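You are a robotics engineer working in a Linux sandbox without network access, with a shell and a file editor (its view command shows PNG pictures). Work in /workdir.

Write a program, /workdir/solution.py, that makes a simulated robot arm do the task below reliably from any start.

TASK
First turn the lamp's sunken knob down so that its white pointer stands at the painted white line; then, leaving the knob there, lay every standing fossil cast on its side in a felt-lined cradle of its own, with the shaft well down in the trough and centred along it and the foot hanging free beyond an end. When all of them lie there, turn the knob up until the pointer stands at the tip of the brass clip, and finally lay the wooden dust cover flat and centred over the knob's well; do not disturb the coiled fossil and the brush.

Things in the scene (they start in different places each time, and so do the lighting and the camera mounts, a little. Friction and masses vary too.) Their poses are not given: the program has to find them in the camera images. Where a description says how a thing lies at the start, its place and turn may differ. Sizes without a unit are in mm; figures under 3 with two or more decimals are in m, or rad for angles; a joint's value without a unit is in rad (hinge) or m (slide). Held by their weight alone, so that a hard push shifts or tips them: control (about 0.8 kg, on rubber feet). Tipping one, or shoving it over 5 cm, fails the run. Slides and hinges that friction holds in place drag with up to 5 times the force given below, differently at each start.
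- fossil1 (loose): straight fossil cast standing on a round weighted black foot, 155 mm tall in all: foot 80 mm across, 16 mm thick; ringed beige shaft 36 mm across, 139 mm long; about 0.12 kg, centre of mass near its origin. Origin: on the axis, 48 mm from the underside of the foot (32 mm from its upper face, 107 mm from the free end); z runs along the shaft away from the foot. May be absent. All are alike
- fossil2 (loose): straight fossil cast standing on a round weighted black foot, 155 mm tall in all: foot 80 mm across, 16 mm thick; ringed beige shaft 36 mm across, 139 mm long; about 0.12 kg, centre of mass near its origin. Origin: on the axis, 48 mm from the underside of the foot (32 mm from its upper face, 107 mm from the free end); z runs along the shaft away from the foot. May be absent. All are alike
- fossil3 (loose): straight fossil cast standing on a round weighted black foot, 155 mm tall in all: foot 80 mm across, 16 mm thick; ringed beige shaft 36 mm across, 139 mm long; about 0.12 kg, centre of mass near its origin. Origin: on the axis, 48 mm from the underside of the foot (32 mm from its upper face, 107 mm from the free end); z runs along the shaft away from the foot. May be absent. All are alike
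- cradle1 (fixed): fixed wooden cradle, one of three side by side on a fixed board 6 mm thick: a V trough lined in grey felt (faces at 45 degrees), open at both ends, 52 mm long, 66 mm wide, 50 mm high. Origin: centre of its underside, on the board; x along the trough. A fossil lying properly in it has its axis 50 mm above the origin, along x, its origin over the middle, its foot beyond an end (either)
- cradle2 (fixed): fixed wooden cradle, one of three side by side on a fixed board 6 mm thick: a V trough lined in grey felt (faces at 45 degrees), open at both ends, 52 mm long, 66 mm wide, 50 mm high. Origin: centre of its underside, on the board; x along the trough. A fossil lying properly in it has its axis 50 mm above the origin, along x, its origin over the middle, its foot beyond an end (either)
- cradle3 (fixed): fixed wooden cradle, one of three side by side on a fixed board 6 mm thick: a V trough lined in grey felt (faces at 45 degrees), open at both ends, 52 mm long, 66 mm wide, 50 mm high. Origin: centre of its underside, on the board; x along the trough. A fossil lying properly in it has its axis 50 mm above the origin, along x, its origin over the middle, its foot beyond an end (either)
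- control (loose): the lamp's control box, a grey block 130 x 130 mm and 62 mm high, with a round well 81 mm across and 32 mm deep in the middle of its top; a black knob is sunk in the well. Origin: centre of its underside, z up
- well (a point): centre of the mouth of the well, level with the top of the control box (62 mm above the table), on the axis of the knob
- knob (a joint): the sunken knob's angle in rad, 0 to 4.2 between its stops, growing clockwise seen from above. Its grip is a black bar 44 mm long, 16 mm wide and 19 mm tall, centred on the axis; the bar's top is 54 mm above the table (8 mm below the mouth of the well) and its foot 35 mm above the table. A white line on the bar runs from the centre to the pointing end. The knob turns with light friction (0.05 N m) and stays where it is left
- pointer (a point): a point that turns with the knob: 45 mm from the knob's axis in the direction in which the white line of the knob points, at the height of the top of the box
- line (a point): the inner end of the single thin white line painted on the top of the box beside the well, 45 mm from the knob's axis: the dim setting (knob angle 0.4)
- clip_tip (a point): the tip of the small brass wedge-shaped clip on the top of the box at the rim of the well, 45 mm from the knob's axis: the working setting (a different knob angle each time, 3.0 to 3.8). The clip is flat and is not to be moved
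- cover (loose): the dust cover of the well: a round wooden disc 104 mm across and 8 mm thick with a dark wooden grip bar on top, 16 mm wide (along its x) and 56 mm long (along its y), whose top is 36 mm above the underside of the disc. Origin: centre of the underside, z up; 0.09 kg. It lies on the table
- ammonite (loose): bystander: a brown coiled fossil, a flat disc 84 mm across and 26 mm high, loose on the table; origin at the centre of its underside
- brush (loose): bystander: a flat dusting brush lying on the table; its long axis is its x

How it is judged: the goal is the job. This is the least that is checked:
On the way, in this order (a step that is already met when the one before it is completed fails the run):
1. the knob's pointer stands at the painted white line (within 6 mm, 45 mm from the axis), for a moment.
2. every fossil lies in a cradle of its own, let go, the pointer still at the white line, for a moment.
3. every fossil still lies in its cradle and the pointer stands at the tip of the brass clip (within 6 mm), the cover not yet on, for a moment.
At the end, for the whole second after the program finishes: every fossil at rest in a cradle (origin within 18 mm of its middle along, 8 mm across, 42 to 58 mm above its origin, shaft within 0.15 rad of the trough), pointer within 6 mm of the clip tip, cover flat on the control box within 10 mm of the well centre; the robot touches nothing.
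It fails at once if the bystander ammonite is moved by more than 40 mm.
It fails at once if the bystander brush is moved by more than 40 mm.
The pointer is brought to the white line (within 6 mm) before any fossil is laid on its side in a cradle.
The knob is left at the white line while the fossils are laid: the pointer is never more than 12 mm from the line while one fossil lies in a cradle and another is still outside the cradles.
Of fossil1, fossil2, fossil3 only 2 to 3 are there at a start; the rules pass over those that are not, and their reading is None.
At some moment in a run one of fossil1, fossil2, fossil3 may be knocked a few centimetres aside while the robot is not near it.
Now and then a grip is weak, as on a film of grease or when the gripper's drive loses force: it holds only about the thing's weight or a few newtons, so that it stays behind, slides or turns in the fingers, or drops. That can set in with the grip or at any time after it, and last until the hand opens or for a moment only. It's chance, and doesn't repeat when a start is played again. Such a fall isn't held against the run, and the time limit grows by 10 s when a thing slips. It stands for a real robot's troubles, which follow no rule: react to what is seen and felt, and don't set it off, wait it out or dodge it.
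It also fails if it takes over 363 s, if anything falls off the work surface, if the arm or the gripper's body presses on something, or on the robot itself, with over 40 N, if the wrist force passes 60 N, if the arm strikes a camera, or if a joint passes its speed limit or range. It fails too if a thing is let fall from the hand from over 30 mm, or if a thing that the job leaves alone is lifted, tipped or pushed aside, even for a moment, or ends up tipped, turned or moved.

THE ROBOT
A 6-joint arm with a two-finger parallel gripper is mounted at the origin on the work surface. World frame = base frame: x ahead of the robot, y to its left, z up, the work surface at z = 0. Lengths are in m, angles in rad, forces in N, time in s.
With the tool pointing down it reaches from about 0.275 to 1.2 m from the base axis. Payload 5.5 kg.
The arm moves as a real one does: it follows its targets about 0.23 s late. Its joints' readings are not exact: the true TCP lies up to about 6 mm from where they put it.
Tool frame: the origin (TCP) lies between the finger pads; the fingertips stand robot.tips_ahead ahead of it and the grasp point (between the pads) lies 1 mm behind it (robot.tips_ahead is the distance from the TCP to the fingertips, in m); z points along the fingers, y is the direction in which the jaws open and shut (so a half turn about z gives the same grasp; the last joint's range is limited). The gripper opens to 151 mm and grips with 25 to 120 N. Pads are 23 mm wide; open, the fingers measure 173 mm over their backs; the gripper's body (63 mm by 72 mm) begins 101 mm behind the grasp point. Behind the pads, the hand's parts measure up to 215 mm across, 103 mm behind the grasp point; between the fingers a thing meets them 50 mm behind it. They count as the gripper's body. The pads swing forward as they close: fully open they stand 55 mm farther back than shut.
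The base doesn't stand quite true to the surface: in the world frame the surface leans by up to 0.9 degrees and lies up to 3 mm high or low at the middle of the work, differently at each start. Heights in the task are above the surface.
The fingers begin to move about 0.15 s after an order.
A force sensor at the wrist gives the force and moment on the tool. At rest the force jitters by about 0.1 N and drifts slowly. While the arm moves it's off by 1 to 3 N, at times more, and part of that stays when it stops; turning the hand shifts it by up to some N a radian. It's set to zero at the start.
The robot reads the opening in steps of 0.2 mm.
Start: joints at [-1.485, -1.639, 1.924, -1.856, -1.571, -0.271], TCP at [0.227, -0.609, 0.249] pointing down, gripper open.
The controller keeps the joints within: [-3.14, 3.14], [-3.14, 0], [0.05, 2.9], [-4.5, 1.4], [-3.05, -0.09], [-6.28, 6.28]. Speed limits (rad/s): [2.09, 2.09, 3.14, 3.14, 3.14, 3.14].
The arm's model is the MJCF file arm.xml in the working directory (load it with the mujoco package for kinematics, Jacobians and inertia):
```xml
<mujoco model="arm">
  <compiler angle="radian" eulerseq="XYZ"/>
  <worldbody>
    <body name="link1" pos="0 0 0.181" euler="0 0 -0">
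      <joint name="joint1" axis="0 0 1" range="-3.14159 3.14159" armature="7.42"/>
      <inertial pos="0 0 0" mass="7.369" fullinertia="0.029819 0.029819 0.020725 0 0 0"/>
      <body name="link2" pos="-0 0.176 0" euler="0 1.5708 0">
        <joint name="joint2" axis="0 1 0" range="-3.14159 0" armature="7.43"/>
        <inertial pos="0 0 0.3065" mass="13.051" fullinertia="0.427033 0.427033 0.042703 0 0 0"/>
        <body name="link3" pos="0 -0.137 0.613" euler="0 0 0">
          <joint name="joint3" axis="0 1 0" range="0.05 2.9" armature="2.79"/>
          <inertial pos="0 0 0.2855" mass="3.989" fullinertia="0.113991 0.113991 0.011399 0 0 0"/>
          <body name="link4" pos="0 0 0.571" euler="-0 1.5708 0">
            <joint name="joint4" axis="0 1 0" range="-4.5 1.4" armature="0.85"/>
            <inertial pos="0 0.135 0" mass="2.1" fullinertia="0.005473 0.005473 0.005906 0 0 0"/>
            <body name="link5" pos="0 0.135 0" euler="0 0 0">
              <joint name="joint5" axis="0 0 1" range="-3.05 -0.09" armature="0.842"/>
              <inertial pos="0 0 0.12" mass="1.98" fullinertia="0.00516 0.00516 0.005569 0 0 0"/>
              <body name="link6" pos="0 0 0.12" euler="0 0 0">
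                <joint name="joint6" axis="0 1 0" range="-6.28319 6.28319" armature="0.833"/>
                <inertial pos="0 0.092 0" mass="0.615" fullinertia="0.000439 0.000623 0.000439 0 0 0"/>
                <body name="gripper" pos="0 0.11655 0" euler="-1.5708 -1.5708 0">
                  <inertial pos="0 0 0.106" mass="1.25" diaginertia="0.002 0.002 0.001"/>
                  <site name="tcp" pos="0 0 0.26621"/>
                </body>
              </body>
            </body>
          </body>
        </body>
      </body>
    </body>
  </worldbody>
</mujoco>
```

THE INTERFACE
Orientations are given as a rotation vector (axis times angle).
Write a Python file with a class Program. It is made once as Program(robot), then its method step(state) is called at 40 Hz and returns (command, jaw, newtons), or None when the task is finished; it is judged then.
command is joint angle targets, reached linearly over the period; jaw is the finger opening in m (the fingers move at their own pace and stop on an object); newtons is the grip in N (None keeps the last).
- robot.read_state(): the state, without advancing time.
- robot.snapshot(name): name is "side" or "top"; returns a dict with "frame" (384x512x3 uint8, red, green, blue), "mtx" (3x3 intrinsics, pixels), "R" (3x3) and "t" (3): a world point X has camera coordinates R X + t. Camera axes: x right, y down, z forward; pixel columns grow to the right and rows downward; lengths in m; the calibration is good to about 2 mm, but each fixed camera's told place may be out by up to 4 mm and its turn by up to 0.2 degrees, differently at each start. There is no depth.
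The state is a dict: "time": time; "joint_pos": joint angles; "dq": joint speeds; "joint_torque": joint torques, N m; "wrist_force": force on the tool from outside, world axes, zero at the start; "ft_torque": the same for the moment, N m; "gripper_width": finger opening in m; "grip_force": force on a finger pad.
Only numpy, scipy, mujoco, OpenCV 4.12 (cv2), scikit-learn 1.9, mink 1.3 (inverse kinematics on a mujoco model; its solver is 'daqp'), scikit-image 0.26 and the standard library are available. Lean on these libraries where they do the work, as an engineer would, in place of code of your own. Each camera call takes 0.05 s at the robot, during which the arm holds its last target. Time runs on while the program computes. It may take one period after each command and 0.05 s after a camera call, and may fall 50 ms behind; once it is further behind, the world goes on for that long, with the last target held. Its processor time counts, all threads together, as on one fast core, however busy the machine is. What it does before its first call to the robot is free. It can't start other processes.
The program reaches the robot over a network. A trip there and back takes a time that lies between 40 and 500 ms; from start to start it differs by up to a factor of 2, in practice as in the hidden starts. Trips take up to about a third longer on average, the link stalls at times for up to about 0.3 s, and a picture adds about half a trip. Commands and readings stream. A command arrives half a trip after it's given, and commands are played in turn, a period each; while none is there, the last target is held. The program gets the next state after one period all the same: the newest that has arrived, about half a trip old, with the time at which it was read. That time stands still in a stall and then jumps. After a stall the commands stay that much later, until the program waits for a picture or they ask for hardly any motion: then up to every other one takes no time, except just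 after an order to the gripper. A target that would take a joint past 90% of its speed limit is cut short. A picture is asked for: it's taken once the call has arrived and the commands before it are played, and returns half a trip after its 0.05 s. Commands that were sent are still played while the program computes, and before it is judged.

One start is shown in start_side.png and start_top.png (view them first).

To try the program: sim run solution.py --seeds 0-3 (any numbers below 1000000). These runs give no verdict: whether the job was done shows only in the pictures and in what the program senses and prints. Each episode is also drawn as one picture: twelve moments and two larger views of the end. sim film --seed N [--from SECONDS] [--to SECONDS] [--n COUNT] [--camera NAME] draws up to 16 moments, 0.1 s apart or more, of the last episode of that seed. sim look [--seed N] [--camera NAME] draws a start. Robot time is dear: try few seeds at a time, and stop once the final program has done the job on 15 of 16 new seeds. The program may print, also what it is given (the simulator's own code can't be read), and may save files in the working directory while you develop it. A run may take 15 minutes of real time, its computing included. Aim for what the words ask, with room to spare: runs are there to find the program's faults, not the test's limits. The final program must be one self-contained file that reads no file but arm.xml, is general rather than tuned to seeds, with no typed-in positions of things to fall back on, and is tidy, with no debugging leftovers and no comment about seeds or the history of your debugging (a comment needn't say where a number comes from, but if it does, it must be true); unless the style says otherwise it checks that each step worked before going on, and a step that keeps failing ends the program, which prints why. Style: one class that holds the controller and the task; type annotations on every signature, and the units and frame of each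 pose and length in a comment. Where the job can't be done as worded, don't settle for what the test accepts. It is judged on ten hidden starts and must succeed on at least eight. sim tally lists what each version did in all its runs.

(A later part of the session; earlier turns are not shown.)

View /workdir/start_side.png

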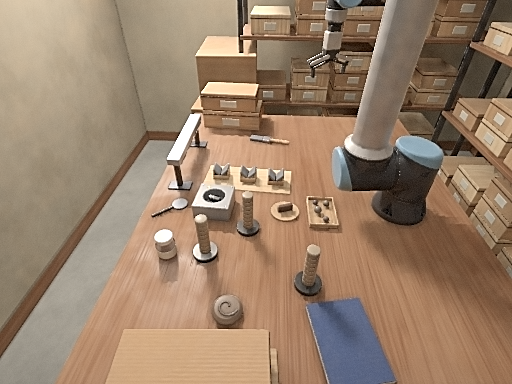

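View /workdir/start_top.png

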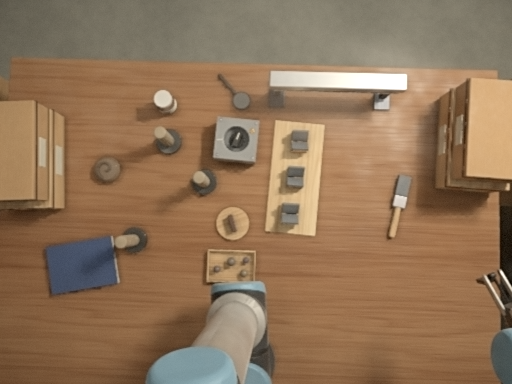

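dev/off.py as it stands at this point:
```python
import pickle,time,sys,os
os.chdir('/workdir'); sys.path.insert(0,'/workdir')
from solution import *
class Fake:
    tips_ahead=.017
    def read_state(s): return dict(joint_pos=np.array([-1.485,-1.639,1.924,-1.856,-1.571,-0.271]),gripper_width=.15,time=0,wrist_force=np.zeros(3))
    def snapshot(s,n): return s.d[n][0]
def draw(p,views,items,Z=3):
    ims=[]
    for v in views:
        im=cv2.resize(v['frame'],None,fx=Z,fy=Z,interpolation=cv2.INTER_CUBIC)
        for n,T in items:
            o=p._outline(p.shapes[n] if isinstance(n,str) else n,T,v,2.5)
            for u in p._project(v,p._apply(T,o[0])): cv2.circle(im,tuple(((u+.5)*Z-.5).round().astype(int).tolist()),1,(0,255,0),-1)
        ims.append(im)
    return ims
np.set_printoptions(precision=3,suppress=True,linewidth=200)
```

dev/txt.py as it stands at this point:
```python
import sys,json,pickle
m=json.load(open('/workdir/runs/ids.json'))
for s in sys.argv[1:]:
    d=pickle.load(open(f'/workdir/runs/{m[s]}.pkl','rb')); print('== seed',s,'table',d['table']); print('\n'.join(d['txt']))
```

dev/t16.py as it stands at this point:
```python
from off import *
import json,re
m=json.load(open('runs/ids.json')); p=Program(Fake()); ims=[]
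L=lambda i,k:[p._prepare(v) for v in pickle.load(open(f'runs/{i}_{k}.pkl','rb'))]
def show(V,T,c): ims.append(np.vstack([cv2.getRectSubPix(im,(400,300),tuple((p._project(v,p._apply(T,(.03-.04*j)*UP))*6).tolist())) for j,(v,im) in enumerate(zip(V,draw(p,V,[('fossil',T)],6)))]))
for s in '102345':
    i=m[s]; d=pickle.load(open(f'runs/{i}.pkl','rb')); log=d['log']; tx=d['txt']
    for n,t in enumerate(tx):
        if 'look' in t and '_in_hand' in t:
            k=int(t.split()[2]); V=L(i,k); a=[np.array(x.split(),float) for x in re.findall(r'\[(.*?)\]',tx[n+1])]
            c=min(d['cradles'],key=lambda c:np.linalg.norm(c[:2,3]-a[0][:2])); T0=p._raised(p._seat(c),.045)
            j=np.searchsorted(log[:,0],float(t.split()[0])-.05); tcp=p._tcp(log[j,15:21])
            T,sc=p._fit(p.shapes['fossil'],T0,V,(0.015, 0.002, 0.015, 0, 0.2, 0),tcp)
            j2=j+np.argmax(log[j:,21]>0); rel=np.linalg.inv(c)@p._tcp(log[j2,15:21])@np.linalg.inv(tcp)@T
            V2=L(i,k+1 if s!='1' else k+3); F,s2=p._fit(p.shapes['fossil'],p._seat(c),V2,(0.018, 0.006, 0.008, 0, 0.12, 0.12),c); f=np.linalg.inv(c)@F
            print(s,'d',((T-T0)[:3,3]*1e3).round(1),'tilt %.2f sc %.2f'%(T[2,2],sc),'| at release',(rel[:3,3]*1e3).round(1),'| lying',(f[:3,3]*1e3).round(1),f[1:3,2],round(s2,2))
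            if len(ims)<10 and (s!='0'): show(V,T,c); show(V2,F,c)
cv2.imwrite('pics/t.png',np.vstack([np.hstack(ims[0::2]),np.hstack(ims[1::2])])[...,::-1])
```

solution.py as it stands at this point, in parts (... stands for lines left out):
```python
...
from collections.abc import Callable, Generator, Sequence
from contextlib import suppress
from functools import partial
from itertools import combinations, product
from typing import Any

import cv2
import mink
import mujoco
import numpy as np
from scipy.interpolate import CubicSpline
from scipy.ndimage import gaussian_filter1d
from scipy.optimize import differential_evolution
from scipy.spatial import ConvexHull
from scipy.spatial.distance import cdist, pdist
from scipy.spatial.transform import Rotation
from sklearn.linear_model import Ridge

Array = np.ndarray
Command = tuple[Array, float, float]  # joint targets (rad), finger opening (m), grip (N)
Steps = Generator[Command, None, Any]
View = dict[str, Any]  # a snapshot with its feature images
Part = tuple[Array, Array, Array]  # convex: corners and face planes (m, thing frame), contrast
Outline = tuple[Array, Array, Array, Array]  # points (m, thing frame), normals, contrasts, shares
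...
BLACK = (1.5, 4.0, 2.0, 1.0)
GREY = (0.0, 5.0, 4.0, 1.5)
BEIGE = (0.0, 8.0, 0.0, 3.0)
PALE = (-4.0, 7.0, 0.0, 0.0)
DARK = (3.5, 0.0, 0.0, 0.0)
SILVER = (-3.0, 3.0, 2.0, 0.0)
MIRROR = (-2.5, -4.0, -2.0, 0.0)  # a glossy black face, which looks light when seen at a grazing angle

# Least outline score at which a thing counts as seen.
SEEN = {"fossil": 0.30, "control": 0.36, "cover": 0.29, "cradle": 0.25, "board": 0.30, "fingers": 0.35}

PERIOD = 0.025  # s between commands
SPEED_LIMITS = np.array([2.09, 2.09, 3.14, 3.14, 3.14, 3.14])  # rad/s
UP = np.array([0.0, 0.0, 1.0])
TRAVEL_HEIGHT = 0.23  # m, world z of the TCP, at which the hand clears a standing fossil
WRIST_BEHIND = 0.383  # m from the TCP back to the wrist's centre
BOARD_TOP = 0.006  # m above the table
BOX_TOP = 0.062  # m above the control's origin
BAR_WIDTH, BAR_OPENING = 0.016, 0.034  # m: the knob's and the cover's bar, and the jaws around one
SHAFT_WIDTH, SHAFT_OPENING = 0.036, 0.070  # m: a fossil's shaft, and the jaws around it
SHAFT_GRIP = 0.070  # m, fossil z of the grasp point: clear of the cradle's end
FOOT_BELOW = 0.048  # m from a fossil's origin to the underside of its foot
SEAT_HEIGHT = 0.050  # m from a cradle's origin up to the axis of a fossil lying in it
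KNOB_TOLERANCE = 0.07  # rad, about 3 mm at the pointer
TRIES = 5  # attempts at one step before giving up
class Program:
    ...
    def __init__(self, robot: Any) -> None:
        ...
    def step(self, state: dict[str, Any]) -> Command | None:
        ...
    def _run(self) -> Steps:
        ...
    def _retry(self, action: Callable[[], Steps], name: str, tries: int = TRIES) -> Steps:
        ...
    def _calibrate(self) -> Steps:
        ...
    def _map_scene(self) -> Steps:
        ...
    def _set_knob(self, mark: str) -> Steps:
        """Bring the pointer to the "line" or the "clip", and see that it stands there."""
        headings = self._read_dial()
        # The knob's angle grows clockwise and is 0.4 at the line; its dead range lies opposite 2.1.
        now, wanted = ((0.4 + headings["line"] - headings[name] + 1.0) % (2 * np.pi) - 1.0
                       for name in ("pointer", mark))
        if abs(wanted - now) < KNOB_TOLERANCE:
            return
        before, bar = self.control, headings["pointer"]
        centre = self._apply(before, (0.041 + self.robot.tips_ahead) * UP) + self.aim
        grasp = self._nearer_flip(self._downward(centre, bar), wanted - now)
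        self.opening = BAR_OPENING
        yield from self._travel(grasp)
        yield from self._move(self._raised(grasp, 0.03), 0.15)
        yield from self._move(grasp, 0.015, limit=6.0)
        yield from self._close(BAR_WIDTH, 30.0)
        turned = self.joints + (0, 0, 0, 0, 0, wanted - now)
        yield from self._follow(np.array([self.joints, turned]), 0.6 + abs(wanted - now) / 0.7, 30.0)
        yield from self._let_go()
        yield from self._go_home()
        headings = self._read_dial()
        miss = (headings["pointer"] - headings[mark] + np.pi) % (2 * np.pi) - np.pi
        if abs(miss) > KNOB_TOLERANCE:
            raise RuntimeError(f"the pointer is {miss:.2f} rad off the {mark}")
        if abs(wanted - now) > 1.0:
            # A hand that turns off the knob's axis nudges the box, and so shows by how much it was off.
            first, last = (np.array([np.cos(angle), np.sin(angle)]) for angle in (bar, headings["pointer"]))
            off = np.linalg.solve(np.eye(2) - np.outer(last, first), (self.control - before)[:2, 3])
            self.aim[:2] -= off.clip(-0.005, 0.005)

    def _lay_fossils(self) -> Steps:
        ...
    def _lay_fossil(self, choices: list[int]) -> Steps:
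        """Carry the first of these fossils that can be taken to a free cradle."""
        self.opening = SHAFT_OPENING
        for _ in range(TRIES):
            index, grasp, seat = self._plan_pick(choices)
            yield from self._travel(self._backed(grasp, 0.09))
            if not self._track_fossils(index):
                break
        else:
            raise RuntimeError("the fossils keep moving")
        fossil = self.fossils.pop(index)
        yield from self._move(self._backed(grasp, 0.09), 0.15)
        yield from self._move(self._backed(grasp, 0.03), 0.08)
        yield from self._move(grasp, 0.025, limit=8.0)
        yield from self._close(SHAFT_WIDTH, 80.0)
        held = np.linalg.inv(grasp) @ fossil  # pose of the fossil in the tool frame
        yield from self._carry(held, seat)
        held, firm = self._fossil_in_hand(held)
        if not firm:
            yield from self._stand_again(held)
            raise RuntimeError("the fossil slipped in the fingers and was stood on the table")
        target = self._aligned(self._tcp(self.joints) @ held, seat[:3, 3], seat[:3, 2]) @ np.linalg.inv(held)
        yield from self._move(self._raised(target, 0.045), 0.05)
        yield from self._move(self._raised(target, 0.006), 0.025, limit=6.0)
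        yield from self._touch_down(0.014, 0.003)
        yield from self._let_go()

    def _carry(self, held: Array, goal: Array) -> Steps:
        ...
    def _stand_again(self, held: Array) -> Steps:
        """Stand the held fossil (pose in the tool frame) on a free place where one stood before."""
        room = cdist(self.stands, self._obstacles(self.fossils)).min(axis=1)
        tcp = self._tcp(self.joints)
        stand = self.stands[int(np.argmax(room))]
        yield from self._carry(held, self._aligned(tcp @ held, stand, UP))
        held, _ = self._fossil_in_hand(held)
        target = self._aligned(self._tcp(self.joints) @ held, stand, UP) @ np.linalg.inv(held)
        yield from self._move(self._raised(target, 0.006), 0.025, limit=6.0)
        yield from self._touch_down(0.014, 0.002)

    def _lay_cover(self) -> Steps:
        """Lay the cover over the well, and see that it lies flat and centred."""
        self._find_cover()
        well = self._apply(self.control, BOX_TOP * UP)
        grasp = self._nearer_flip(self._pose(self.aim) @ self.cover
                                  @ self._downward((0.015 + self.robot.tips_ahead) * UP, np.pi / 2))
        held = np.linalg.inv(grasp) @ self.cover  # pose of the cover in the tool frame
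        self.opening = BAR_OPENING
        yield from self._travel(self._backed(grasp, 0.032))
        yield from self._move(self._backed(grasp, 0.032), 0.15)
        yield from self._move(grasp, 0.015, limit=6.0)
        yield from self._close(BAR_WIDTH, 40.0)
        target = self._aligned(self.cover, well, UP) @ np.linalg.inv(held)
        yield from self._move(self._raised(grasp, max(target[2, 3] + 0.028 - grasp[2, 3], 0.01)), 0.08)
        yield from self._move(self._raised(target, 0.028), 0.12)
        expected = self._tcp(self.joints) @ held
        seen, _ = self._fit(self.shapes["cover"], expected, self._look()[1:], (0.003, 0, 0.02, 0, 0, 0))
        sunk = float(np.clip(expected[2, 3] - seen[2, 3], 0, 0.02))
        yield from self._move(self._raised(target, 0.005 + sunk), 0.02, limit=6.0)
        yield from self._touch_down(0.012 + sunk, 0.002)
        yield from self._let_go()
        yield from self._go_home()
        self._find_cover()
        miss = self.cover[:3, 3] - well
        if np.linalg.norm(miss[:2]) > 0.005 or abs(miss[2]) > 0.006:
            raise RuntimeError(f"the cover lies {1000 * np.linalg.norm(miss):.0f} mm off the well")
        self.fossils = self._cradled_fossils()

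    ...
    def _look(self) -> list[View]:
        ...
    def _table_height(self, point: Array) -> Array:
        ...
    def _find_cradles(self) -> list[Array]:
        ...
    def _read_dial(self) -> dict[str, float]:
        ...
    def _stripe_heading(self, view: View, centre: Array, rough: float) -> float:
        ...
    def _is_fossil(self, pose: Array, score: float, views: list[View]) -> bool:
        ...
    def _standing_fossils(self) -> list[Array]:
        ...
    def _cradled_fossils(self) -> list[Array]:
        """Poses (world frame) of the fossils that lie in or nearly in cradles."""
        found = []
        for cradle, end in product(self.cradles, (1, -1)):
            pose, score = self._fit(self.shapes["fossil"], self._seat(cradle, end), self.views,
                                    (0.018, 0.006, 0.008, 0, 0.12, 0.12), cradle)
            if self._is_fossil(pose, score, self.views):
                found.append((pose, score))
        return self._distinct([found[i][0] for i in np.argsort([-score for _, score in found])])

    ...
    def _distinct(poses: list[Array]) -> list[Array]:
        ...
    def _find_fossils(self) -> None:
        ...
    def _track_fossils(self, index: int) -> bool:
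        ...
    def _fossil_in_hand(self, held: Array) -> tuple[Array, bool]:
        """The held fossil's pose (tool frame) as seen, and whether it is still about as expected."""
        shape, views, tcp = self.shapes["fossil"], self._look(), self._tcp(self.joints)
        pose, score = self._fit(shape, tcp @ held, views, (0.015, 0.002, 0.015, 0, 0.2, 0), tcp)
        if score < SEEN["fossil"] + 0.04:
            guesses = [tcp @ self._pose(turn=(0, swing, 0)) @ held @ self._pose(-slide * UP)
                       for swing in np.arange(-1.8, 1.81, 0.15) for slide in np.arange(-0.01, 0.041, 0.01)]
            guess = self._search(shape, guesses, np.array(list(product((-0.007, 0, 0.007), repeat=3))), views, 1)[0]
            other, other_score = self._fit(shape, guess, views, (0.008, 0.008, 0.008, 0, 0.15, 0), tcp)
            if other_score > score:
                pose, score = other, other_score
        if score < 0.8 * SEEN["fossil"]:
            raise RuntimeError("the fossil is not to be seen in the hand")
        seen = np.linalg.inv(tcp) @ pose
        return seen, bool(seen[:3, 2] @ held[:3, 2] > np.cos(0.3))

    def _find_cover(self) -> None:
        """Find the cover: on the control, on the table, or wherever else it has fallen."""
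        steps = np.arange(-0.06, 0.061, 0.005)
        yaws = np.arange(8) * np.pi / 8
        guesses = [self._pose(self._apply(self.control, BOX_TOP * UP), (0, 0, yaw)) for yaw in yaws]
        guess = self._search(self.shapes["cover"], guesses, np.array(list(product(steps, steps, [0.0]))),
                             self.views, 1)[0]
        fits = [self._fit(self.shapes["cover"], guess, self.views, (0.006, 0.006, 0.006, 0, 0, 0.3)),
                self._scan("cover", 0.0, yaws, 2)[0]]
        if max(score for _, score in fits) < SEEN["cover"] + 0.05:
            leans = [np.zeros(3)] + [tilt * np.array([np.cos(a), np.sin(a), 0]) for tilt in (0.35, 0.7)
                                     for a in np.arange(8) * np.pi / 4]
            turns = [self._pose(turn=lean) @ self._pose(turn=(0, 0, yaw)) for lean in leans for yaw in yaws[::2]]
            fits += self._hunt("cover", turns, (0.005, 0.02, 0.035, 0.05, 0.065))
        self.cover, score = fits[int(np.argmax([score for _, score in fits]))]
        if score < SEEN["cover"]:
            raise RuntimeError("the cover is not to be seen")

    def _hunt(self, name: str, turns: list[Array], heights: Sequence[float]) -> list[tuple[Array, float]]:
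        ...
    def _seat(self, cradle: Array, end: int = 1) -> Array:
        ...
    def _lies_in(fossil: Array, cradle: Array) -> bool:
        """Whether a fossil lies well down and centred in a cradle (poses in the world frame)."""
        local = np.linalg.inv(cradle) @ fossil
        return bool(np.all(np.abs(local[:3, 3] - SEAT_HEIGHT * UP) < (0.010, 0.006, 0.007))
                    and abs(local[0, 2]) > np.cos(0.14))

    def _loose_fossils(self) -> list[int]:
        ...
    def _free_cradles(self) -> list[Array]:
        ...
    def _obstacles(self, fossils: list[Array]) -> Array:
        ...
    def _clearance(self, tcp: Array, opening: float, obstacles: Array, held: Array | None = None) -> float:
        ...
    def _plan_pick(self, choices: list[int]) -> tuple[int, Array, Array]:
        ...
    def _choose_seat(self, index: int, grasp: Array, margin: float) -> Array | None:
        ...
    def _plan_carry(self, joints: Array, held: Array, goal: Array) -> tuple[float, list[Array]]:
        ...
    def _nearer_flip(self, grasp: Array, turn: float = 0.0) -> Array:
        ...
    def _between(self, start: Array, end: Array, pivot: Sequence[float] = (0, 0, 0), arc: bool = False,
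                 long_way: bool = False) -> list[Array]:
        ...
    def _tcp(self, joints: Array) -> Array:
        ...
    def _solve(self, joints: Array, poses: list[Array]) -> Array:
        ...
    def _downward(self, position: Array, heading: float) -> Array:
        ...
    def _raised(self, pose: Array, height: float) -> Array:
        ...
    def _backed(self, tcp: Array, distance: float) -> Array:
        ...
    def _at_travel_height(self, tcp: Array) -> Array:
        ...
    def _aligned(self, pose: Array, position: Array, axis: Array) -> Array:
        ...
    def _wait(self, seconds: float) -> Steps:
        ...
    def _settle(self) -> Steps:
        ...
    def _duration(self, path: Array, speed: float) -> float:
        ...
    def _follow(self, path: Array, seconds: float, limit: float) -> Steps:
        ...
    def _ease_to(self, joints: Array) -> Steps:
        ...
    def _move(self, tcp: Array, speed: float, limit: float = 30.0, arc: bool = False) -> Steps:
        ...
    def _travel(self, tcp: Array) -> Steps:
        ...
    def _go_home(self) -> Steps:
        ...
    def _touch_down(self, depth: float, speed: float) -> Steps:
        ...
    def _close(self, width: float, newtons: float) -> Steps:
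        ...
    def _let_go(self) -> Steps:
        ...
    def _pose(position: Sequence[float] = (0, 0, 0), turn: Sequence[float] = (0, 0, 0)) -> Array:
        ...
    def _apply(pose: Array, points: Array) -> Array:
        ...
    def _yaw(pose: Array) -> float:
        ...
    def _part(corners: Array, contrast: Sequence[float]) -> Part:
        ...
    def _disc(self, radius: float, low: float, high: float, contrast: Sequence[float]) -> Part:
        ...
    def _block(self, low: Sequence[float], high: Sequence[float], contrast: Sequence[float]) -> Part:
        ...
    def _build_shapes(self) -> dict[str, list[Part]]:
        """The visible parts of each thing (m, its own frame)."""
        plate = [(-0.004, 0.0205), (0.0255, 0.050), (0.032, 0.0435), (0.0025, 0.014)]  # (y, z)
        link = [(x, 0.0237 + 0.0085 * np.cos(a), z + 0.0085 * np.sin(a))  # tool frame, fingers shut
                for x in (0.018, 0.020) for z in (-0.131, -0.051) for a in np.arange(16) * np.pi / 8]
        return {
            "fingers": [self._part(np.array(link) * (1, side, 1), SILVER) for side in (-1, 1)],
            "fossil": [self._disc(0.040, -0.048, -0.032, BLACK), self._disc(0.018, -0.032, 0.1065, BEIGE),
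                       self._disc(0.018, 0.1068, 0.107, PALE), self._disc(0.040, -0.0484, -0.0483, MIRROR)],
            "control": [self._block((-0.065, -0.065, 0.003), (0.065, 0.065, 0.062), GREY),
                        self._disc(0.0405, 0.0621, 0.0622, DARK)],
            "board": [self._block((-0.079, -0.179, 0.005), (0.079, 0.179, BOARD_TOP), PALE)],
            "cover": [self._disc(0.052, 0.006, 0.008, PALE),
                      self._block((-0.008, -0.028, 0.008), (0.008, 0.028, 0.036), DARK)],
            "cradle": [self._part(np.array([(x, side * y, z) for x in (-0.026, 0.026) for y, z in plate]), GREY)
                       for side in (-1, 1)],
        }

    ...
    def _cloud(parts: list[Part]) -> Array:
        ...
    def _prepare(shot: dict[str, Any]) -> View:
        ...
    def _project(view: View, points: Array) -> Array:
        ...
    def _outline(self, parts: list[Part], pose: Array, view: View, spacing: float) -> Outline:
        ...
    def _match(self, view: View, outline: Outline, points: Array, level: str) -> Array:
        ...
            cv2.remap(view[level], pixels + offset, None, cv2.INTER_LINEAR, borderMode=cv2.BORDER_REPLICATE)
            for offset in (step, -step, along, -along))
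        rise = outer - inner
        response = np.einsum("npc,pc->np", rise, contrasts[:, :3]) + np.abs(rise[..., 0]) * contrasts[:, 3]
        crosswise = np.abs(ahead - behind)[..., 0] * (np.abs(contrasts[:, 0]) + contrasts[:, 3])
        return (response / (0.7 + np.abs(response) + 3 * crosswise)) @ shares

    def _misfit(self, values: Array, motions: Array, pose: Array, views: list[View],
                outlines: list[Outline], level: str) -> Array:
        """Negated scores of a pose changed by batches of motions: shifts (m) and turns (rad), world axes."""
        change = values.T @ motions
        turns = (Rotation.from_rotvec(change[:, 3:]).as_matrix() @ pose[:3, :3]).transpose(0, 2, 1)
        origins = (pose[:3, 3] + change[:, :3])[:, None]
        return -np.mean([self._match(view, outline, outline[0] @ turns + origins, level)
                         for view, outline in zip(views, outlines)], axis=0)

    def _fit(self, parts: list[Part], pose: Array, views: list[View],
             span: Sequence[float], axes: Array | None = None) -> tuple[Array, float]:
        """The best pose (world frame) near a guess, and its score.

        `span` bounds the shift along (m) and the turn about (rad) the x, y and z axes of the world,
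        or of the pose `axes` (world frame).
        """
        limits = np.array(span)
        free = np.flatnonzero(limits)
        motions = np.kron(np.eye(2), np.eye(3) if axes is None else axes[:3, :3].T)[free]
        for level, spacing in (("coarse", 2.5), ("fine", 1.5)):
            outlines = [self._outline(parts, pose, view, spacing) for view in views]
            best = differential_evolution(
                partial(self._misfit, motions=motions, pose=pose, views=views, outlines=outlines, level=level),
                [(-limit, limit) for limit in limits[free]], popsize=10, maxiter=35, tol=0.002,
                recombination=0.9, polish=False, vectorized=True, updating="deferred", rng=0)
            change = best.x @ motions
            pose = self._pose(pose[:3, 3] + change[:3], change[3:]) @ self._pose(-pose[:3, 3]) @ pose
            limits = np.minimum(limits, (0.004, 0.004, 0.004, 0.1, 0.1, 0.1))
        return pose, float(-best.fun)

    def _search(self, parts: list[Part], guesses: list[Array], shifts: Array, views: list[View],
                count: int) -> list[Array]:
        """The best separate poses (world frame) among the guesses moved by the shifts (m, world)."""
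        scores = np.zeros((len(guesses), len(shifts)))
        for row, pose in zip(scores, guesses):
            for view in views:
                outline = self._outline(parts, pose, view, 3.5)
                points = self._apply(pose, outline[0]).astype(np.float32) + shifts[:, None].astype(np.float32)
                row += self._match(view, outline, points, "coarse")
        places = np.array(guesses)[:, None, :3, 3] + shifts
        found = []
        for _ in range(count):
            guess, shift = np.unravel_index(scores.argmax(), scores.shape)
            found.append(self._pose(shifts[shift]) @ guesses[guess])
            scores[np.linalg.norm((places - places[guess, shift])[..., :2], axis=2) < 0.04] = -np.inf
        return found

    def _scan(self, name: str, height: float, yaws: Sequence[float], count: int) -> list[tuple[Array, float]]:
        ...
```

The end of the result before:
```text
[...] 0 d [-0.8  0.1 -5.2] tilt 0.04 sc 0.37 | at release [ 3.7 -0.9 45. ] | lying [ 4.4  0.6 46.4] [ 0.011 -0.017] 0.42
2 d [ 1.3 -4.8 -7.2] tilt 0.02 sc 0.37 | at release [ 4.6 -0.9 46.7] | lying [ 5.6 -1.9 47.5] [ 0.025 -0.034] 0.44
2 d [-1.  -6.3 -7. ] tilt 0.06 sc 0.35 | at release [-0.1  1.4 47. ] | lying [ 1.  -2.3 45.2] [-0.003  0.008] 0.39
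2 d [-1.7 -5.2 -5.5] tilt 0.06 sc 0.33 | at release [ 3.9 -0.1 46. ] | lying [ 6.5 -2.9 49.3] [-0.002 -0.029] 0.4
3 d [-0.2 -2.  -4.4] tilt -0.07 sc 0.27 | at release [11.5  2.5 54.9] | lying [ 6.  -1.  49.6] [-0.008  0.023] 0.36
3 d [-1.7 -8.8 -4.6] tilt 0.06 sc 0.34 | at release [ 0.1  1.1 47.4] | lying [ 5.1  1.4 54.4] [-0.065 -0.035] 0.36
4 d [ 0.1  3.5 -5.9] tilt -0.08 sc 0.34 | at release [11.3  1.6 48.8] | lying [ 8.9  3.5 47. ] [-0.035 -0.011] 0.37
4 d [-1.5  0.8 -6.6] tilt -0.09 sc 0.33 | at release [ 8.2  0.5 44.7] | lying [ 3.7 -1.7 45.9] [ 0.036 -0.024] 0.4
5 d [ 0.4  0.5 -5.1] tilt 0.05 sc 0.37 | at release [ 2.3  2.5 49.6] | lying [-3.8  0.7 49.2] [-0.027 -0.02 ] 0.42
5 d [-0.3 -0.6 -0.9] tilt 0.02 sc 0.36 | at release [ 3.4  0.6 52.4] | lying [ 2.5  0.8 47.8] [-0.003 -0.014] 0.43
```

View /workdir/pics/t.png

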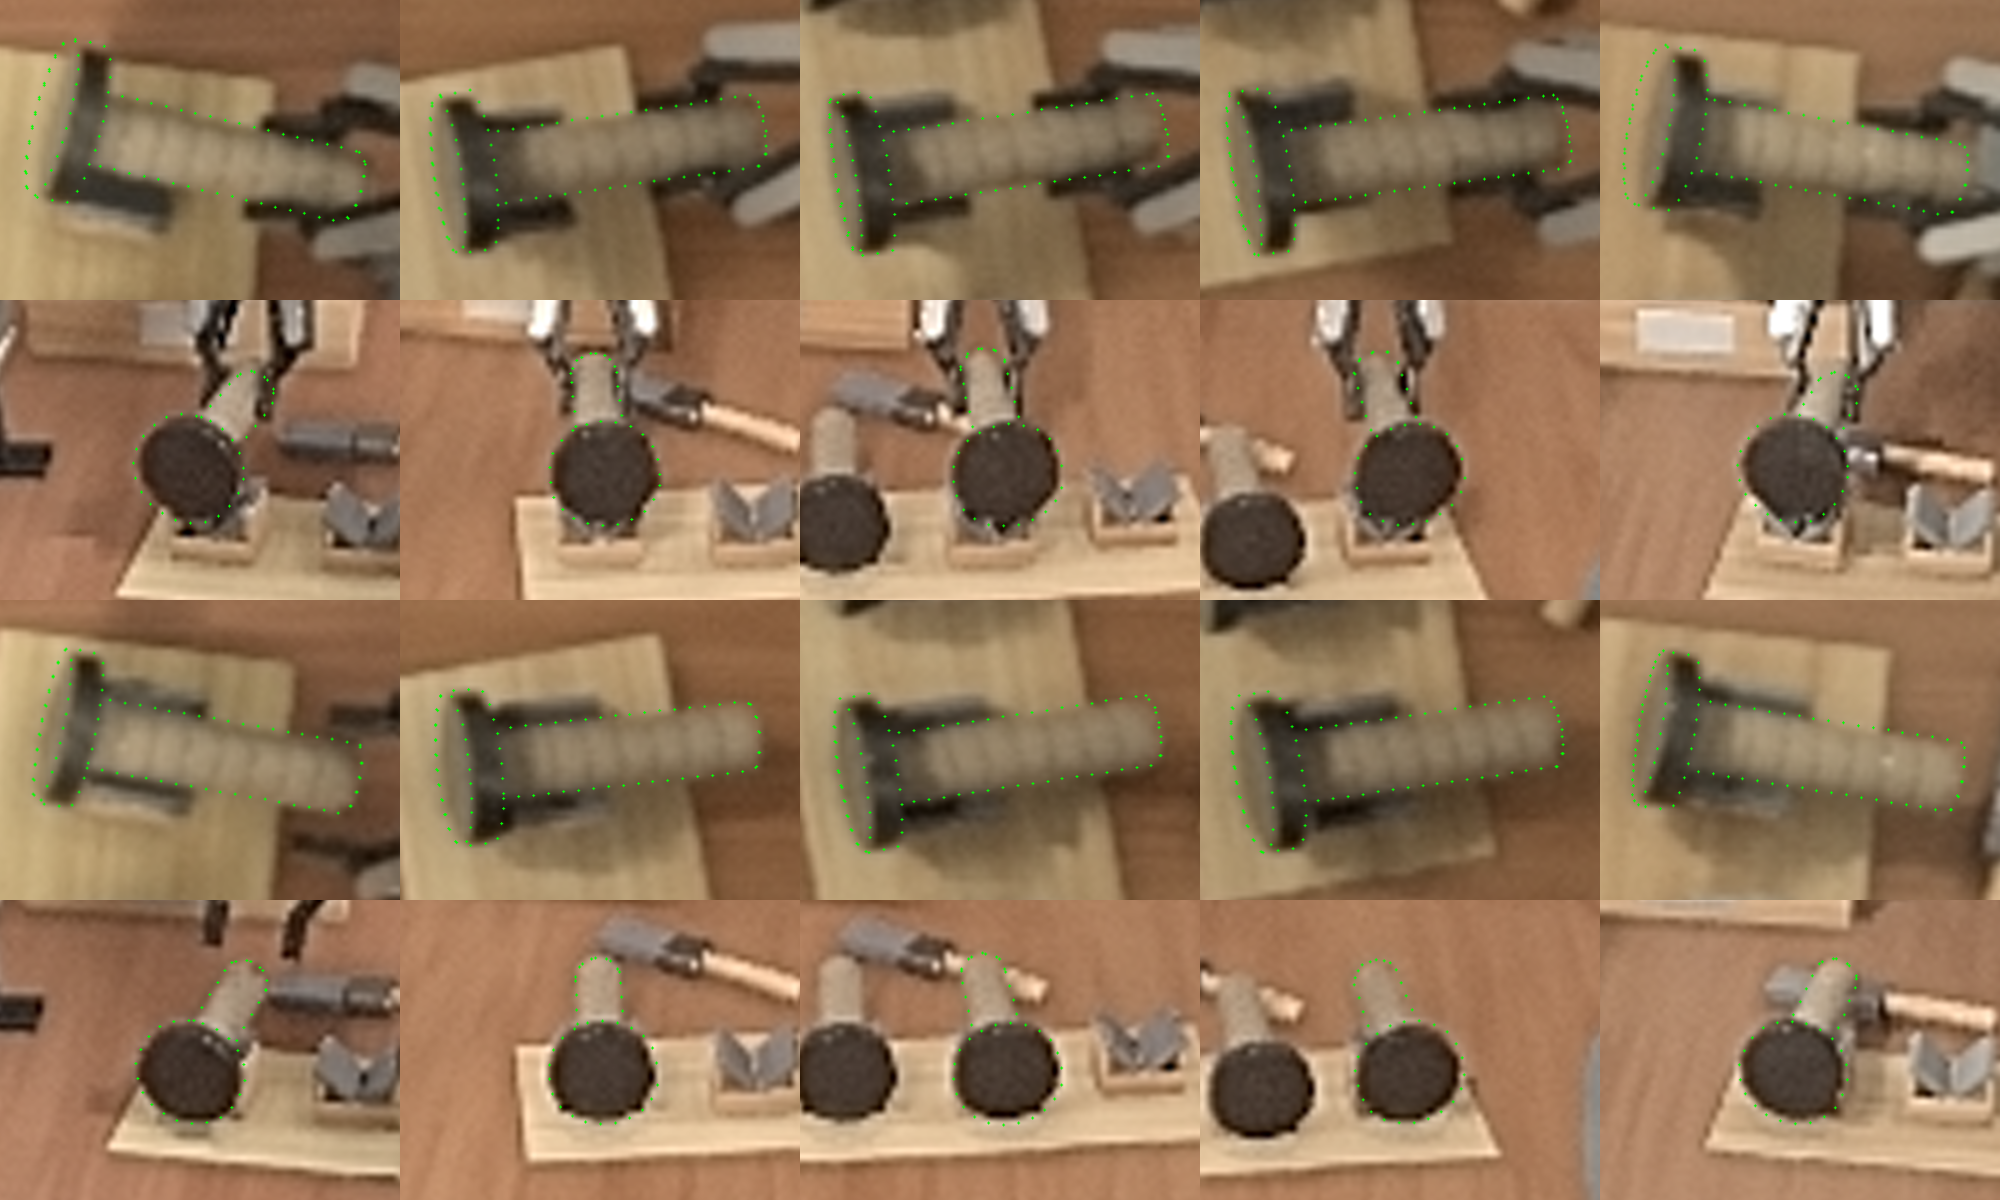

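```bash
cd /workdir; python - <<'E'
s=open('solution.py').read()
a=s.index('    def _misfit'); b=s.index('    def _search')
s=s[:a]+'''    def _misfit(self, values: Array, motions: Array, pose: Array, views: list[View],
                outlines: list[Outline], level: str) -> Array:
        """Negated scores of a pose (world frame) changed by batches of `motions`, as in `_fit`."""
        change = values.T @ motions
        turns = (Rotation.from_rotvec(change[:, 3:6]).as_matrix() @ pose[:3, :3]).transpose(0, 2, 1)
        scores = []
        for index, (view, outline) in enumerate(zip(views, outlines)):
            origins = pose[:3, 3] + change[:, :3] + index * change[:, 6:] * view["R"][0]
            scores.append(self._match(view, outline, outline[0] @ turns + origins[:, None], level))
        return -np.mean(scores, axis=0)

    def _fit(self, parts: list[Part], pose: Array, views: list[View],
             span: Sequence[float], axes: Array | None = None) -> tuple[Array, float]:
        """The best pose (world frame) near a guess, and its score.

        `span` bounds the shift along (m) and the turn about (rad) the x, y and z axes of the world,
        or of the pose `axes` (world frame). A second view may disagree sideways by a few mm.
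        """
        limits = np.append(span, 0.004 * (len(views) - 1))
        free = np.flatnonzero(limits)
        basis = np.eye(3) if axes is None else axes[:3, :3].T
        motions = block_diag(basis, basis, 1.0)[free]  # rows of shift, turn and disagreement
        for level, spacing in (("coarse", 2.5), ("fine", 1.5)):
            outlines = [self._outline(parts, pose, view, spacing) for view in views]
            best = differential_evolution(
                partial(self._misfit, motions=motions, pose=pose, views=views, outlines=outlines, level=level),
                [(-limit, limit) for limit in limits[free]], popsize=10, maxiter=45, tol=0.002,
                recombination=0.9, polish=False, vectorized=True, updating="deferred", rng=0)
            change = best.x @ motions
            pose = self._pose(pose[:3, 3] + change[:3], change[3:6]) @ self._pose(-pose[:3, 3]) @ pose
            limits = np.minimum(limits, (0.004, 0.004, 0.004, 0.1, 0.1, 0.1, 0.004))
        return pose, float(-best.fun)

'''+s[b:]
s=s.replace("from scipy.ndimage","from scipy.linalg import block_diag\nfrom scipy.ndimage")
open('solution.py','w').write(s)
E
python dev/t16.py; sed 's/0.015, 0, 0.2, 0)/0.015, 0, 0, 0)/; s/0.015, 0.002/0.015, 0.004/;s/0.008, 0, 0.12, 0.12/0.008, 0, 0, 0.12/' dev/t16.py > dev/t17.py; echo; python dev/t17.py
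```

```text
1 d [ 1.7  0.2 -7.1] tilt -0.08 sc 0.30 | at release [ 7.2  2.7 50. ] | lying [ 3.8  3.3 48.7] [-0.046 -0.026] 0.4
0 d [ 0.7  3.5 -8.4] tilt -0.07 sc 0.38 | at release [ 6.  -1.1 46.2] | lying [ 1.6  1.4 46.1] [-0.011  0.006] 0.41
0 d [-1.2  0.1 -5.4] tilt 0.06 sc 0.35 | at release [ 2.8  0.5 45.1] | lying [ 3.3  0.5 45.3] [ 0.049 -0.042] 0.42
0 d [-2.4  0.6 -4.4] tilt 0.03 sc 0.38 | at release [ 4.2  0.8 45.8] | lying [ 5.6  0.6 47.3] [ 0.012 -0.021] 0.43
2 d [ 0.7 -4.9 -7.3] tilt 0.02 sc 0.37 | at release [ 4.6 -0.3 46.6] | lying [ 4.7 -1.3 47.3] [ 0.012 -0.024] 0.44
2 d [-1.2 -5.3 -4.9] tilt 0.05 sc 0.36 | at release [ 0.9  1.5 49.2] | lying [ 1.4 -2.  46. ] [-0.014  0.004] 0.39
2 d [-1.7 -5.2 -7.2] tilt 0.05 sc 0.33 | at release [ 4.  -0.  44.3] | lying [ 7.6 -1.6 50.1] [-0.001 -0.033] 0.4
3 d [ 1.4 -1.5 -4.1] tilt -0.07 sc 0.27 | at release [12.1  0.9 55.2] | lying [ 6.  -1.3 49.6] [-0.007  0.022] 0.36
3 d [ 0.3 -9.1 -4.1] tilt 0.06 sc 0.35 | at release [-0.3 -0.8 47.9] | lying [ 3.3 -0.7 50.1] [-0.062 -0.006] 0.37
4 d [ 0.8  3.2 -6.5] tilt -0.06 sc 0.33 | at release [10.9  0.9 48.3] | lying [ 9.7  2.9 47.7] [-0.038 -0.012] 0.37
4 d [-1.5  1.2 -7.1] tilt -0.11 sc 0.33 | at release [ 8.6  0.4 44.2] | lying [ 4.6 -0.9 46.5] [ 0.039 -0.023] 0.4
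5 d [-0.9  1.  -3.3] tilt 0.04 sc 0.37 | at release [ 2.7  3.8 51.5] | lying [-4.1  1.9 49.2] [-0.014 -0.012] 0.43
5 d [-0.2  0.5 -1.2] tilt 0.01 sc 0.36 | at release [ 4.4  0.5 52.2] | lying [ 2.7  1.9 48.5] [ 0.009 -0.017] 0.44

1 d [  2.3  -3.2 -10.4] tilt 0.00 sc 0.30 | at release [ 3.8  1.6 46.8] | lying [ 3.3  2.3 49. ] [-0.035  0.   ] 0.4
0 d [  1.    1.  -14.9] tilt 0.00 sc 0.37 | at release [ 3.1 -0.9 39.9] | lying [ 2.4  1.3 47.5] [-0.008  0.   ] 0.41
0 d [-1.5  1.2 -6. ] tilt 0.00 sc 0.35 | at release [ 4.1  0.6 44.6] | lying [ 2.6  0.7 45.5] [0.034 0.   ] 0.4
0 d [-2.5  0.2 -4.6] tilt 0.00 sc 0.37 | at release [ 3.8  0.8 45.6] | lying [ 4.2  0.6 45.5] [0.014 0.   ] 0.42
2 d [ 0.8 -4.5 -6.2] tilt 0.00 sc 0.36 | at release [ 4.9 -0.4 47.6] | lying [ 3.7 -1.5 45.4] [0.012 0.   ] 0.44
2 d [-0.5 -2.8 -2.5] tilt 0.00 sc 0.34 | at release [ 3.   0.2 51.7] | lying [ 1.3 -2.  46.8] [-0.011  0.   ] 0.39
2 d [-1.5 -1.2 -2.3] tilt 0.00 sc 0.33 | at release [ 7.6 -0.6 49.4] | lying [ 5.6 -1.7 47.2] [-0.011  0.   ] 0.39
3 d [ 2.3 -4.8 -6.3] tilt 0.00 sc 0.26 | at release [ 9.3 -0.3 52.7] | lying [ 6.6 -1.2 49.6] [-0.004  0.   ] 0.36
3 d [-0.8 -6.5 -0.1] tilt 0.00 sc 0.33 | at release [ 2.1  0.2 52. ] | lying [ 3.6  0.1 50. ] [-0.066  0.   ] 0.37
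4 d [ 2.4  1.  -9.5] tilt 0.00 sc 0.32 | at release [ 8.7 -0.3 45.1] | lying [ 9.8  1.9 47.8] [-0.044  0.   ] 0.37
4 d [-0.5 -1.9 -9.2] tilt 0.00 sc 0.30 | at release [ 5.3 -0.  42.2] | lying [ 2.9 -0.9 43.7] [0.04 0.  ] 0.39
5 d [-0.6  2.5 -0.9] tilt 0.00 sc 0.36 | at release [ 4.1  3.4 53.9] | lying [-4.3  1.4 47.4] [-0.015  0.   ] 0.43
5 d [-0.7  0.5 -0.6] tilt 0.00 sc 0.37 | at release [ 4.4  1.  52.8] | lying [ 1.9  1.8 46.7] [0.011 0.   ] 0.43
```

```bash
cd /workdir; python - <<'E'
s=open('solution.py').read()
def rep(a,b):
    global s
    assert s.count(a)==1,a
    s=s.replace(a,b)
a=s.index('        pose, score = self._fit(shape, tcp @ held, views'); b=s.index('    def _find_cover')
s=s[:a]+'''        pose, score = self._fit(shape, tcp @ held, views, (0.012, 0.003, 0.012, 0, 0, 0), tcp)
        guesses = [tcp @ self._pose(turn=(0, swing, 0)) @ held @ self._pose(-slide * UP)
                   for swing in np.arange(-1.8, 1.81, 0.15) for slide in np.arange(-0.01, 0.041, 0.01)]
        shifts = np.array(list(product((-0.007, 0, 0.007), (0,), (-0.007, 0, 0.007)))) @ tcp[:3, :3].T
        slipped, slipped_score = self._fit(shape, self._search(shape, guesses, shifts, views, 1)[0], views,
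                                           (0.008, 0.003, 0.008, 0, 0.15, 0), tcp)
        if slipped_score > score + 0.04:
            pose, score = slipped, slipped_score
        if score < SEEN["fossil in hand"]:
            raise RuntimeError("the fossil is not to be seen in the hand")
        seen = np.linalg.inv(tcp) @ pose
        return seen, bool(seen[:3, 2] @ held[:3, 2] > np.cos(0.3))

'''+s[b:]
rep('SEEN = {"fossil": 0.30, ','SEEN = {"fossil": 0.30, "fossil in hand": 0.20, ')
rep("(0.010, 0.006, 0.007)","(0.010, 0.006, 0.012)")
rep('''        yield from self._move(self._raised(target, 0.006), 0.025, limit=6.0)
        yield from self._touch_down(0.014, 0.003)''','''        yield from self._move(self._raised(target, 0.006), 0.025, limit=6.0)
        yield from self._touch_down(0.020, 0.0035)''')
rep('''        yield from self._close(BAR_WIDTH, 30.0)
        turned = self.joints + (0, 0, 0, 0, 0, wanted - now)
        yield from self._follow(np.array([self.joints, turned]), 0.6 + abs(wanted - now) / 0.7, 30.0)
''','''        yield from self._close(BAR_WIDTH, 40.0)
        extra = np.copysign(0.03, wanted - now)  # rad, there and back: the bar lags in the soft pads
        for turn in (wanted - now + extra, -extra):
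            path = np.array([self.joints, self.joints + (0, 0, 0, 0, 0, turn)])
            yield from self._follow(path, 0.3 + abs(turn) / 0.7, 35.0)
''')
rep('''            "cover": [self._disc(0.052, 0.006, 0.008, PALE),
                      self._block((-0.008, -0.028, 0.008), (0.008, 0.028, 0.036), DARK)],
''','''            "cover": [self._disc(0.052, 0.006, 0.008, PALE), bar],
            "cover on control": [self._disc(0.052, 0.003, 0.008, WOOD), bar],
''')
rep('''        return {
            "fingers"''','''        bar = self._block((-0.008, -0.028, 0.008), (0.008, 0.028, 0.036), DARK)
        return {
            "fingers"''')
rep("DARK = (","WOOD = (0.0, -5.0, -5.0, 1.0)  # against grey\nDARK = (")
rep('''        guess = self._search(self.shapes["cover"], guesses, np.array(list(product(steps, steps, [0.0]))),
                             self.views, 1)[0]
        fits = [self._fit(self.shapes["cover"], guess, self.views, (0.006, 0.006, 0.006, 0, 0, 0.3)),''','''        shape = self.shapes["cover on control"]
        guess = self._search(shape, guesses, np.array(list(product(steps, steps, [0.0]))), self.views, 1)[0]
        fits = [self._fit(shape, guess, self.views, (0.006, 0.006, 0.004, 0, 0, 0.3)),''')
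rep("if np.linalg.norm(miss[:2]) > 0.005 or abs(miss[2]) > 0.006:","if np.linalg.norm(miss[:2]) > 0.005 or abs(miss[2]) > 0.010:")
open('solution.py','w').write(s)
E
cat > dev/t18.py <<'E'
from off import *
import json,re,multiprocessing as mp
m=json.load(open('runs/ids.json'))
def one(s):
    p=Program(Fake()); i=m[s]; d=pickle.load(open(f'runs/{i}.pkl','rb')); o=[]
    p.cradles=d['cradles']; p.control=d['control']; p.stands=d['stands']; p.table=d['table']
    for t in [t for t in d['txt'] if 'look' in t and '_go_home' in t][1:]:
        p.views=[p._prepare(v) for v in pickle.load(open(f'runs/{i}_{t.split()[2]}.pkl','rb'))]
        yl=p.views[0]['fine'][...,2]
        def Y(T): return np.median(cv2.remap(yl,p._project(p.views[0],p._apply(T,np.linspace(.05,.1,8)[:,None]*UP)[None]),None,1))/np.median(yl)
        c=[p._fit(p.shapes['fossil'],p._seat(c,e),p.views,(0.018, 0.006, 0.008, 0, 0.12, 0.12),c) for c in p.cradles for e in(1,-1)]
        st=p._scan('fossil',.048,[0.],8)[:5]
        steps = np.arange(-0.06, 0.061, 0.005); sh=p.shapes['cover on control']
        g=p._search(sh,[p._pose(p._apply(p.control,BOX_TOP*UP),(0,0,y)) for y in np.arange(8)*np.pi/8],np.array(list(product(steps,steps,[0.]))),p.views,1)[0]
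        T,sc=p._fit(sh,g,p.views,(0.006, 0.006, 0.004, 0, 0, 0.3))
        o.append(s+' cr '+' '.join('%.2f(%.1f)'%(x,Y(T)) for T,x in c)+' | st '+' '.join('%.2f(%.1f)'%(x,Y(T)) for T,x in st)+' | cov %.2f %.2f '%(sc,p._scan('cover',0,np.arange(8)*np.pi/8,2)[0][1])+(str(((T-p.control)[:3,3]*1e3).round(1)) if sc>.3 else ''))
    return '\n'.join(o)
for l in mp.Pool(4).map(one,sys.argv[1:]): print(l)
E
OMP_NUM_THREADS=1 python dev/t18.py 0 2 3 4 5
```

```text
0 cr 0.19(1.0) 0.15(1.0) 0.14(1.1) 0.16(1.1) 0.12(1.0) 0.13(1.0) | st 0.50(0.7) 0.48(0.7) 0.47(0.7) 0.25(0.4) 0.24(0.3) | cov 0.12 0.45 
0 cr 0.19(1.1) 0.15(1.0) 0.13(1.1) 0.16(1.1) 0.12(1.0) 0.13(1.0) | st 0.50(0.7) 0.48(0.7) 0.47(0.7) 0.24(0.4) 0.24(0.3) | cov 0.12 0.46 
0 cr 0.19(1.0) 0.15(1.0) 0.18(1.1) 0.16(1.1) 0.41(0.8) 0.16(1.0) | st 0.46(0.7) 0.45(0.7) 0.24(0.4) 0.24(0.3) 0.23(0.9) | cov 0.12 0.53 
0 cr 0.18(1.0) 0.15(1.0) 0.42(0.8) 0.18(1.1) 0.41(0.7) 0.16(1.0) | st 0.46(0.7) 0.24(0.4) 0.24(0.3) 0.23(0.8) 0.22(0.7) | cov 0.12 0.53 
0 cr 0.43(0.8) 0.17(1.0) 0.41(0.8) 0.21(0.8) 0.41(0.8) 0.16(1.0) | st 0.25(0.3) 0.24(0.3) 0.23(0.8) 0.22(0.7) 0.22(0.9) | cov 0.12 0.53 
0 cr 0.42(0.8) 0.17(1.0) 0.41(0.8) 0.18(1.1) 0.41(0.8) 0.16(1.0) | st 0.24(0.4) 0.24(0.3) 0.23(0.3) 0.23(0.7) 0.23(0.8) | cov 0.12 0.53 
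0 cr 0.42(0.8) 0.17(1.0) 0.41(0.8) 0.17(1.0) 0.41(0.7) 0.16(1.1) | st 0.25(0.3) 0.24(0.3) 0.23(0.7) 0.23(0.8) 0.21(0.7) | cov 0.48 0.22 [ 1.2  0.3 60. ]
2 cr 0.20(1.1) 0.16(1.0) 0.13(1.0) 0.19(1.0) 0.18(1.0) 0.18(1.0) | st 0.49(0.7) 0.48(0.7) 0.48(0.7) 0.26(0.3) 0.25(0.3) | cov 0.08 0.54 
2 cr 0.19(1.1) 0.16(1.0) 0.14(1.0) 0.20(1.0) 0.17(1.1) 0.18(1.0) | st 0.49(0.7) 0.48(0.7) 0.47(0.7) 0.26(0.3) 0.25(0.3) | cov 0.10 0.54 
2 cr 0.44(0.7) 0.18(1.0) 0.14(1.0) 0.20(1.0) 0.17(1.1) 0.18(1.0) | st 0.49(0.7) 0.47(0.7) 0.26(0.3) 0.25(0.3) 0.24(0.7) | cov 0.10 0.55 
2 cr 0.44(0.7) 0.18(1.0) 0.13(1.0) 0.19(1.0) 0.39(0.7) 0.18(1.0) | st 0.49(0.7) 0.25(0.3) 0.25(0.3) 0.25(0.7) 0.24(0.3) | cov 0.10 0.55 
2 cr 0.44(0.7) 0.18(1.0) 0.40(0.8) 0.19(1.0) 0.39(0.8) 0.18(1.1) | st 0.25(0.3) 0.25(0.3) 0.25(0.7) 0.24(0.3) 0.24(0.3) | cov 0.10 0.55 
2 cr 0.44(0.7) 0.18(1.0) 0.40(0.7) 0.19(1.0) 0.39(0.7) 0.17(1.0) | st 0.25(0.3) 0.25(0.3) 0.25(0.7) 0.24(0.3) 0.24(0.3) | cov 0.12 0.55 
2 cr 0.44(0.7) 0.18(1.0) 0.40(0.7) 0.19(1.0) 0.39(0.7) 0.17(1.0) | st 0.26(0.3) 0.25(0.3) 0.25(0.7) 0.24(0.3) 0.24(0.3) | cov 0.48 0.20 [-0.9 -0.3 62.1]
3 cr 0.12(1.1) 0.17(1.0) 0.20(1.0) 0.19(1.0) 0.18(1.0) 0.16(1.0) | st 0.45(0.8) 0.37(0.7) 0.25(0.3) 0.24(0.3) 0.23(0.3) | cov 0.13 0.52 
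3 cr 0.11(1.1) 0.16(1.0) 0.16(1.0) 0.19(1.1) 0.19(1.0) 0.16(1.0) | st 0.45(0.8) 0.44(0.8) 0.25(0.3) 0.23(0.3) 0.23(0.3) | cov 0.15 0.51 
3 cr 0.11(1.1) 0.16(1.0) 0.36(0.8) 0.17(1.0) 0.19(1.0) 0.15(1.0) | st 0.45(0.8) 0.25(0.4) 0.23(0.3) 0.23(0.3) 0.21(1.0) | cov 0.14 0.51 
3 cr 0.12(1.1) 0.17(1.0) 0.37(0.8) 0.16(1.0) 0.37(0.8) 0.16(1.0) | st 0.24(0.3) 0.23(0.3) 0.23(0.3) 0.22(0.8) 0.21(0.9) | cov 0.14 0.51 
3 cr 0.11(1.1) 0.16(1.0) 0.37(0.8) 0.16(1.0) 0.37(0.8) 0.16(1.0) | st 0.24(0.3) 0.23(0.3) 0.23(0.3) 0.22(0.8) 0.21(1.0) | cov 0.13 0.51 
3 cr 0.12(1.1) 0.17(1.0) 0.37(0.8) 0.16(1.0) 0.37(0.8) 0.15(1.0) | st 0.24(0.3) 0.23(0.3) 0.23(0.3) 0.22(0.8) 0.21(1.0) | cov 0.12 0.52 
3 cr 0.11(1.1) 0.17(1.0) 0.37(0.8) 0.16(1.0) 0.36(0.8) 0.16(1.0) | st 0.25(0.3) 0.23(0.3) 0.22(0.8) 0.21(0.9) 0.21(1.0) | cov 0.45 0.26 [ 1.3 -0.4 61.8]
4 cr 0.18(1.0) 0.19(1.1) 0.12(1.0) 0.17(1.1) 0.15(1.0) 0.17(1.0) | st 0.49(0.8) 0.48(0.8) 0.24(0.3) 0.23(0.4) 0.22(0.3) | cov 0.11 0.53 
4 cr 0.18(1.0) 0.19(1.1) 0.12(1.0) 0.17(1.0) 0.15(1.0) 0.16(1.0) | st 0.49(0.8) 0.48(0.8) 0.24(0.3) 0.23(0.3) 0.21(0.4) | cov 0.13 0.53 
4 cr 0.18(1.0) 0.19(1.1) 0.37(0.8) 0.16(1.1) 0.15(1.0) 0.16(1.0) | st 0.48(0.8) 0.24(0.3) 0.22(0.3) 0.21(0.4) 0.21(0.3) | cov 0.12 0.53 
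4 cr 0.18(1.0) 0.19(1.1) 0.38(0.8) 0.16(1.1) 0.40(0.8) 0.16(1.0) | st 0.24(0.3) 0.23(0.3) 0.22(0.4) 0.21(0.3) 0.21(0.3) | cov 0.11 0.53 
4 cr 0.18(1.0) 0.19(1.1) 0.37(0.8) 0.16(1.1) 0.40(0.8) 0.16(1.0) | st 0.24(0.3) 0.24(0.4) 0.22(0.3) 0.21(0.4) 0.20(0.3) | cov 0.11 0.53 
4 cr 0.18(1.0) 0.18(1.1) 0.37(0.8) 0.16(1.1) 0.40(0.8) 0.15(1.0) | st 0.24(0.8) 0.24(0.3) 0.23(0.3) 0.21(0.4) 0.20(0.8) | cov 0.47 0.18 [ 1.4 -0.5 60.2]
5 cr 0.12(1.1) 0.16(1.0) 0.11(1.0) 0.15(1.0) 0.15(1.0) 0.17(1.0) | st 0.46(0.8) 0.43(0.8) 0.25(0.3) 0.23(0.3) 0.23(0.3) | cov 0.14 0.54 
5 cr 0.12(1.1) 0.17(1.0) 0.12(1.0) 0.15(1.0) 0.16(1.1) 0.17(1.0) | st 0.47(0.8) 0.43(0.8) 0.24(0.3) 0.23(0.3) 0.23(0.2) | cov 0.08 0.54 
5 cr 0.43(0.8) 0.19(1.0) 0.12(1.0) 0.15(1.0) 0.16(1.1) 0.17(1.0) | st 0.47(0.8) 0.24(0.2) 0.23(0.3) 0.23(0.3) 0.23(0.3) | cov 0.09 0.57 
5 cr 0.43(0.8) 0.22(1.0) 0.12(1.0) 0.15(1.0) 0.44(0.8) 0.17(1.0) | st 0.28(0.8) 0.24(0.2) 0.23(0.4) 0.23(0.2) 0.22(0.3) | cov 0.14 0.57 
5 cr 0.43(0.8) 0.20(1.0) 0.12(1.0) 0.15(1.1) 0.44(0.8) 0.17(1.0) | st 0.28(0.8) 0.24(0.2) 0.23(0.3) 0.23(0.3) 0.22(0.2) | cov 0.14 0.57 
5 cr 0.43(0.8) 0.21(1.0) 0.12(1.0) 0.15(1.0) 0.44(0.8) 0.17(1.0) | st 0.28(0.8) 0.24(0.2) 0.23(0.3) 0.23(0.3) 0.21(0.4) | cov 0.49 0.28 [-1.3 -1.9 62. ]
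```

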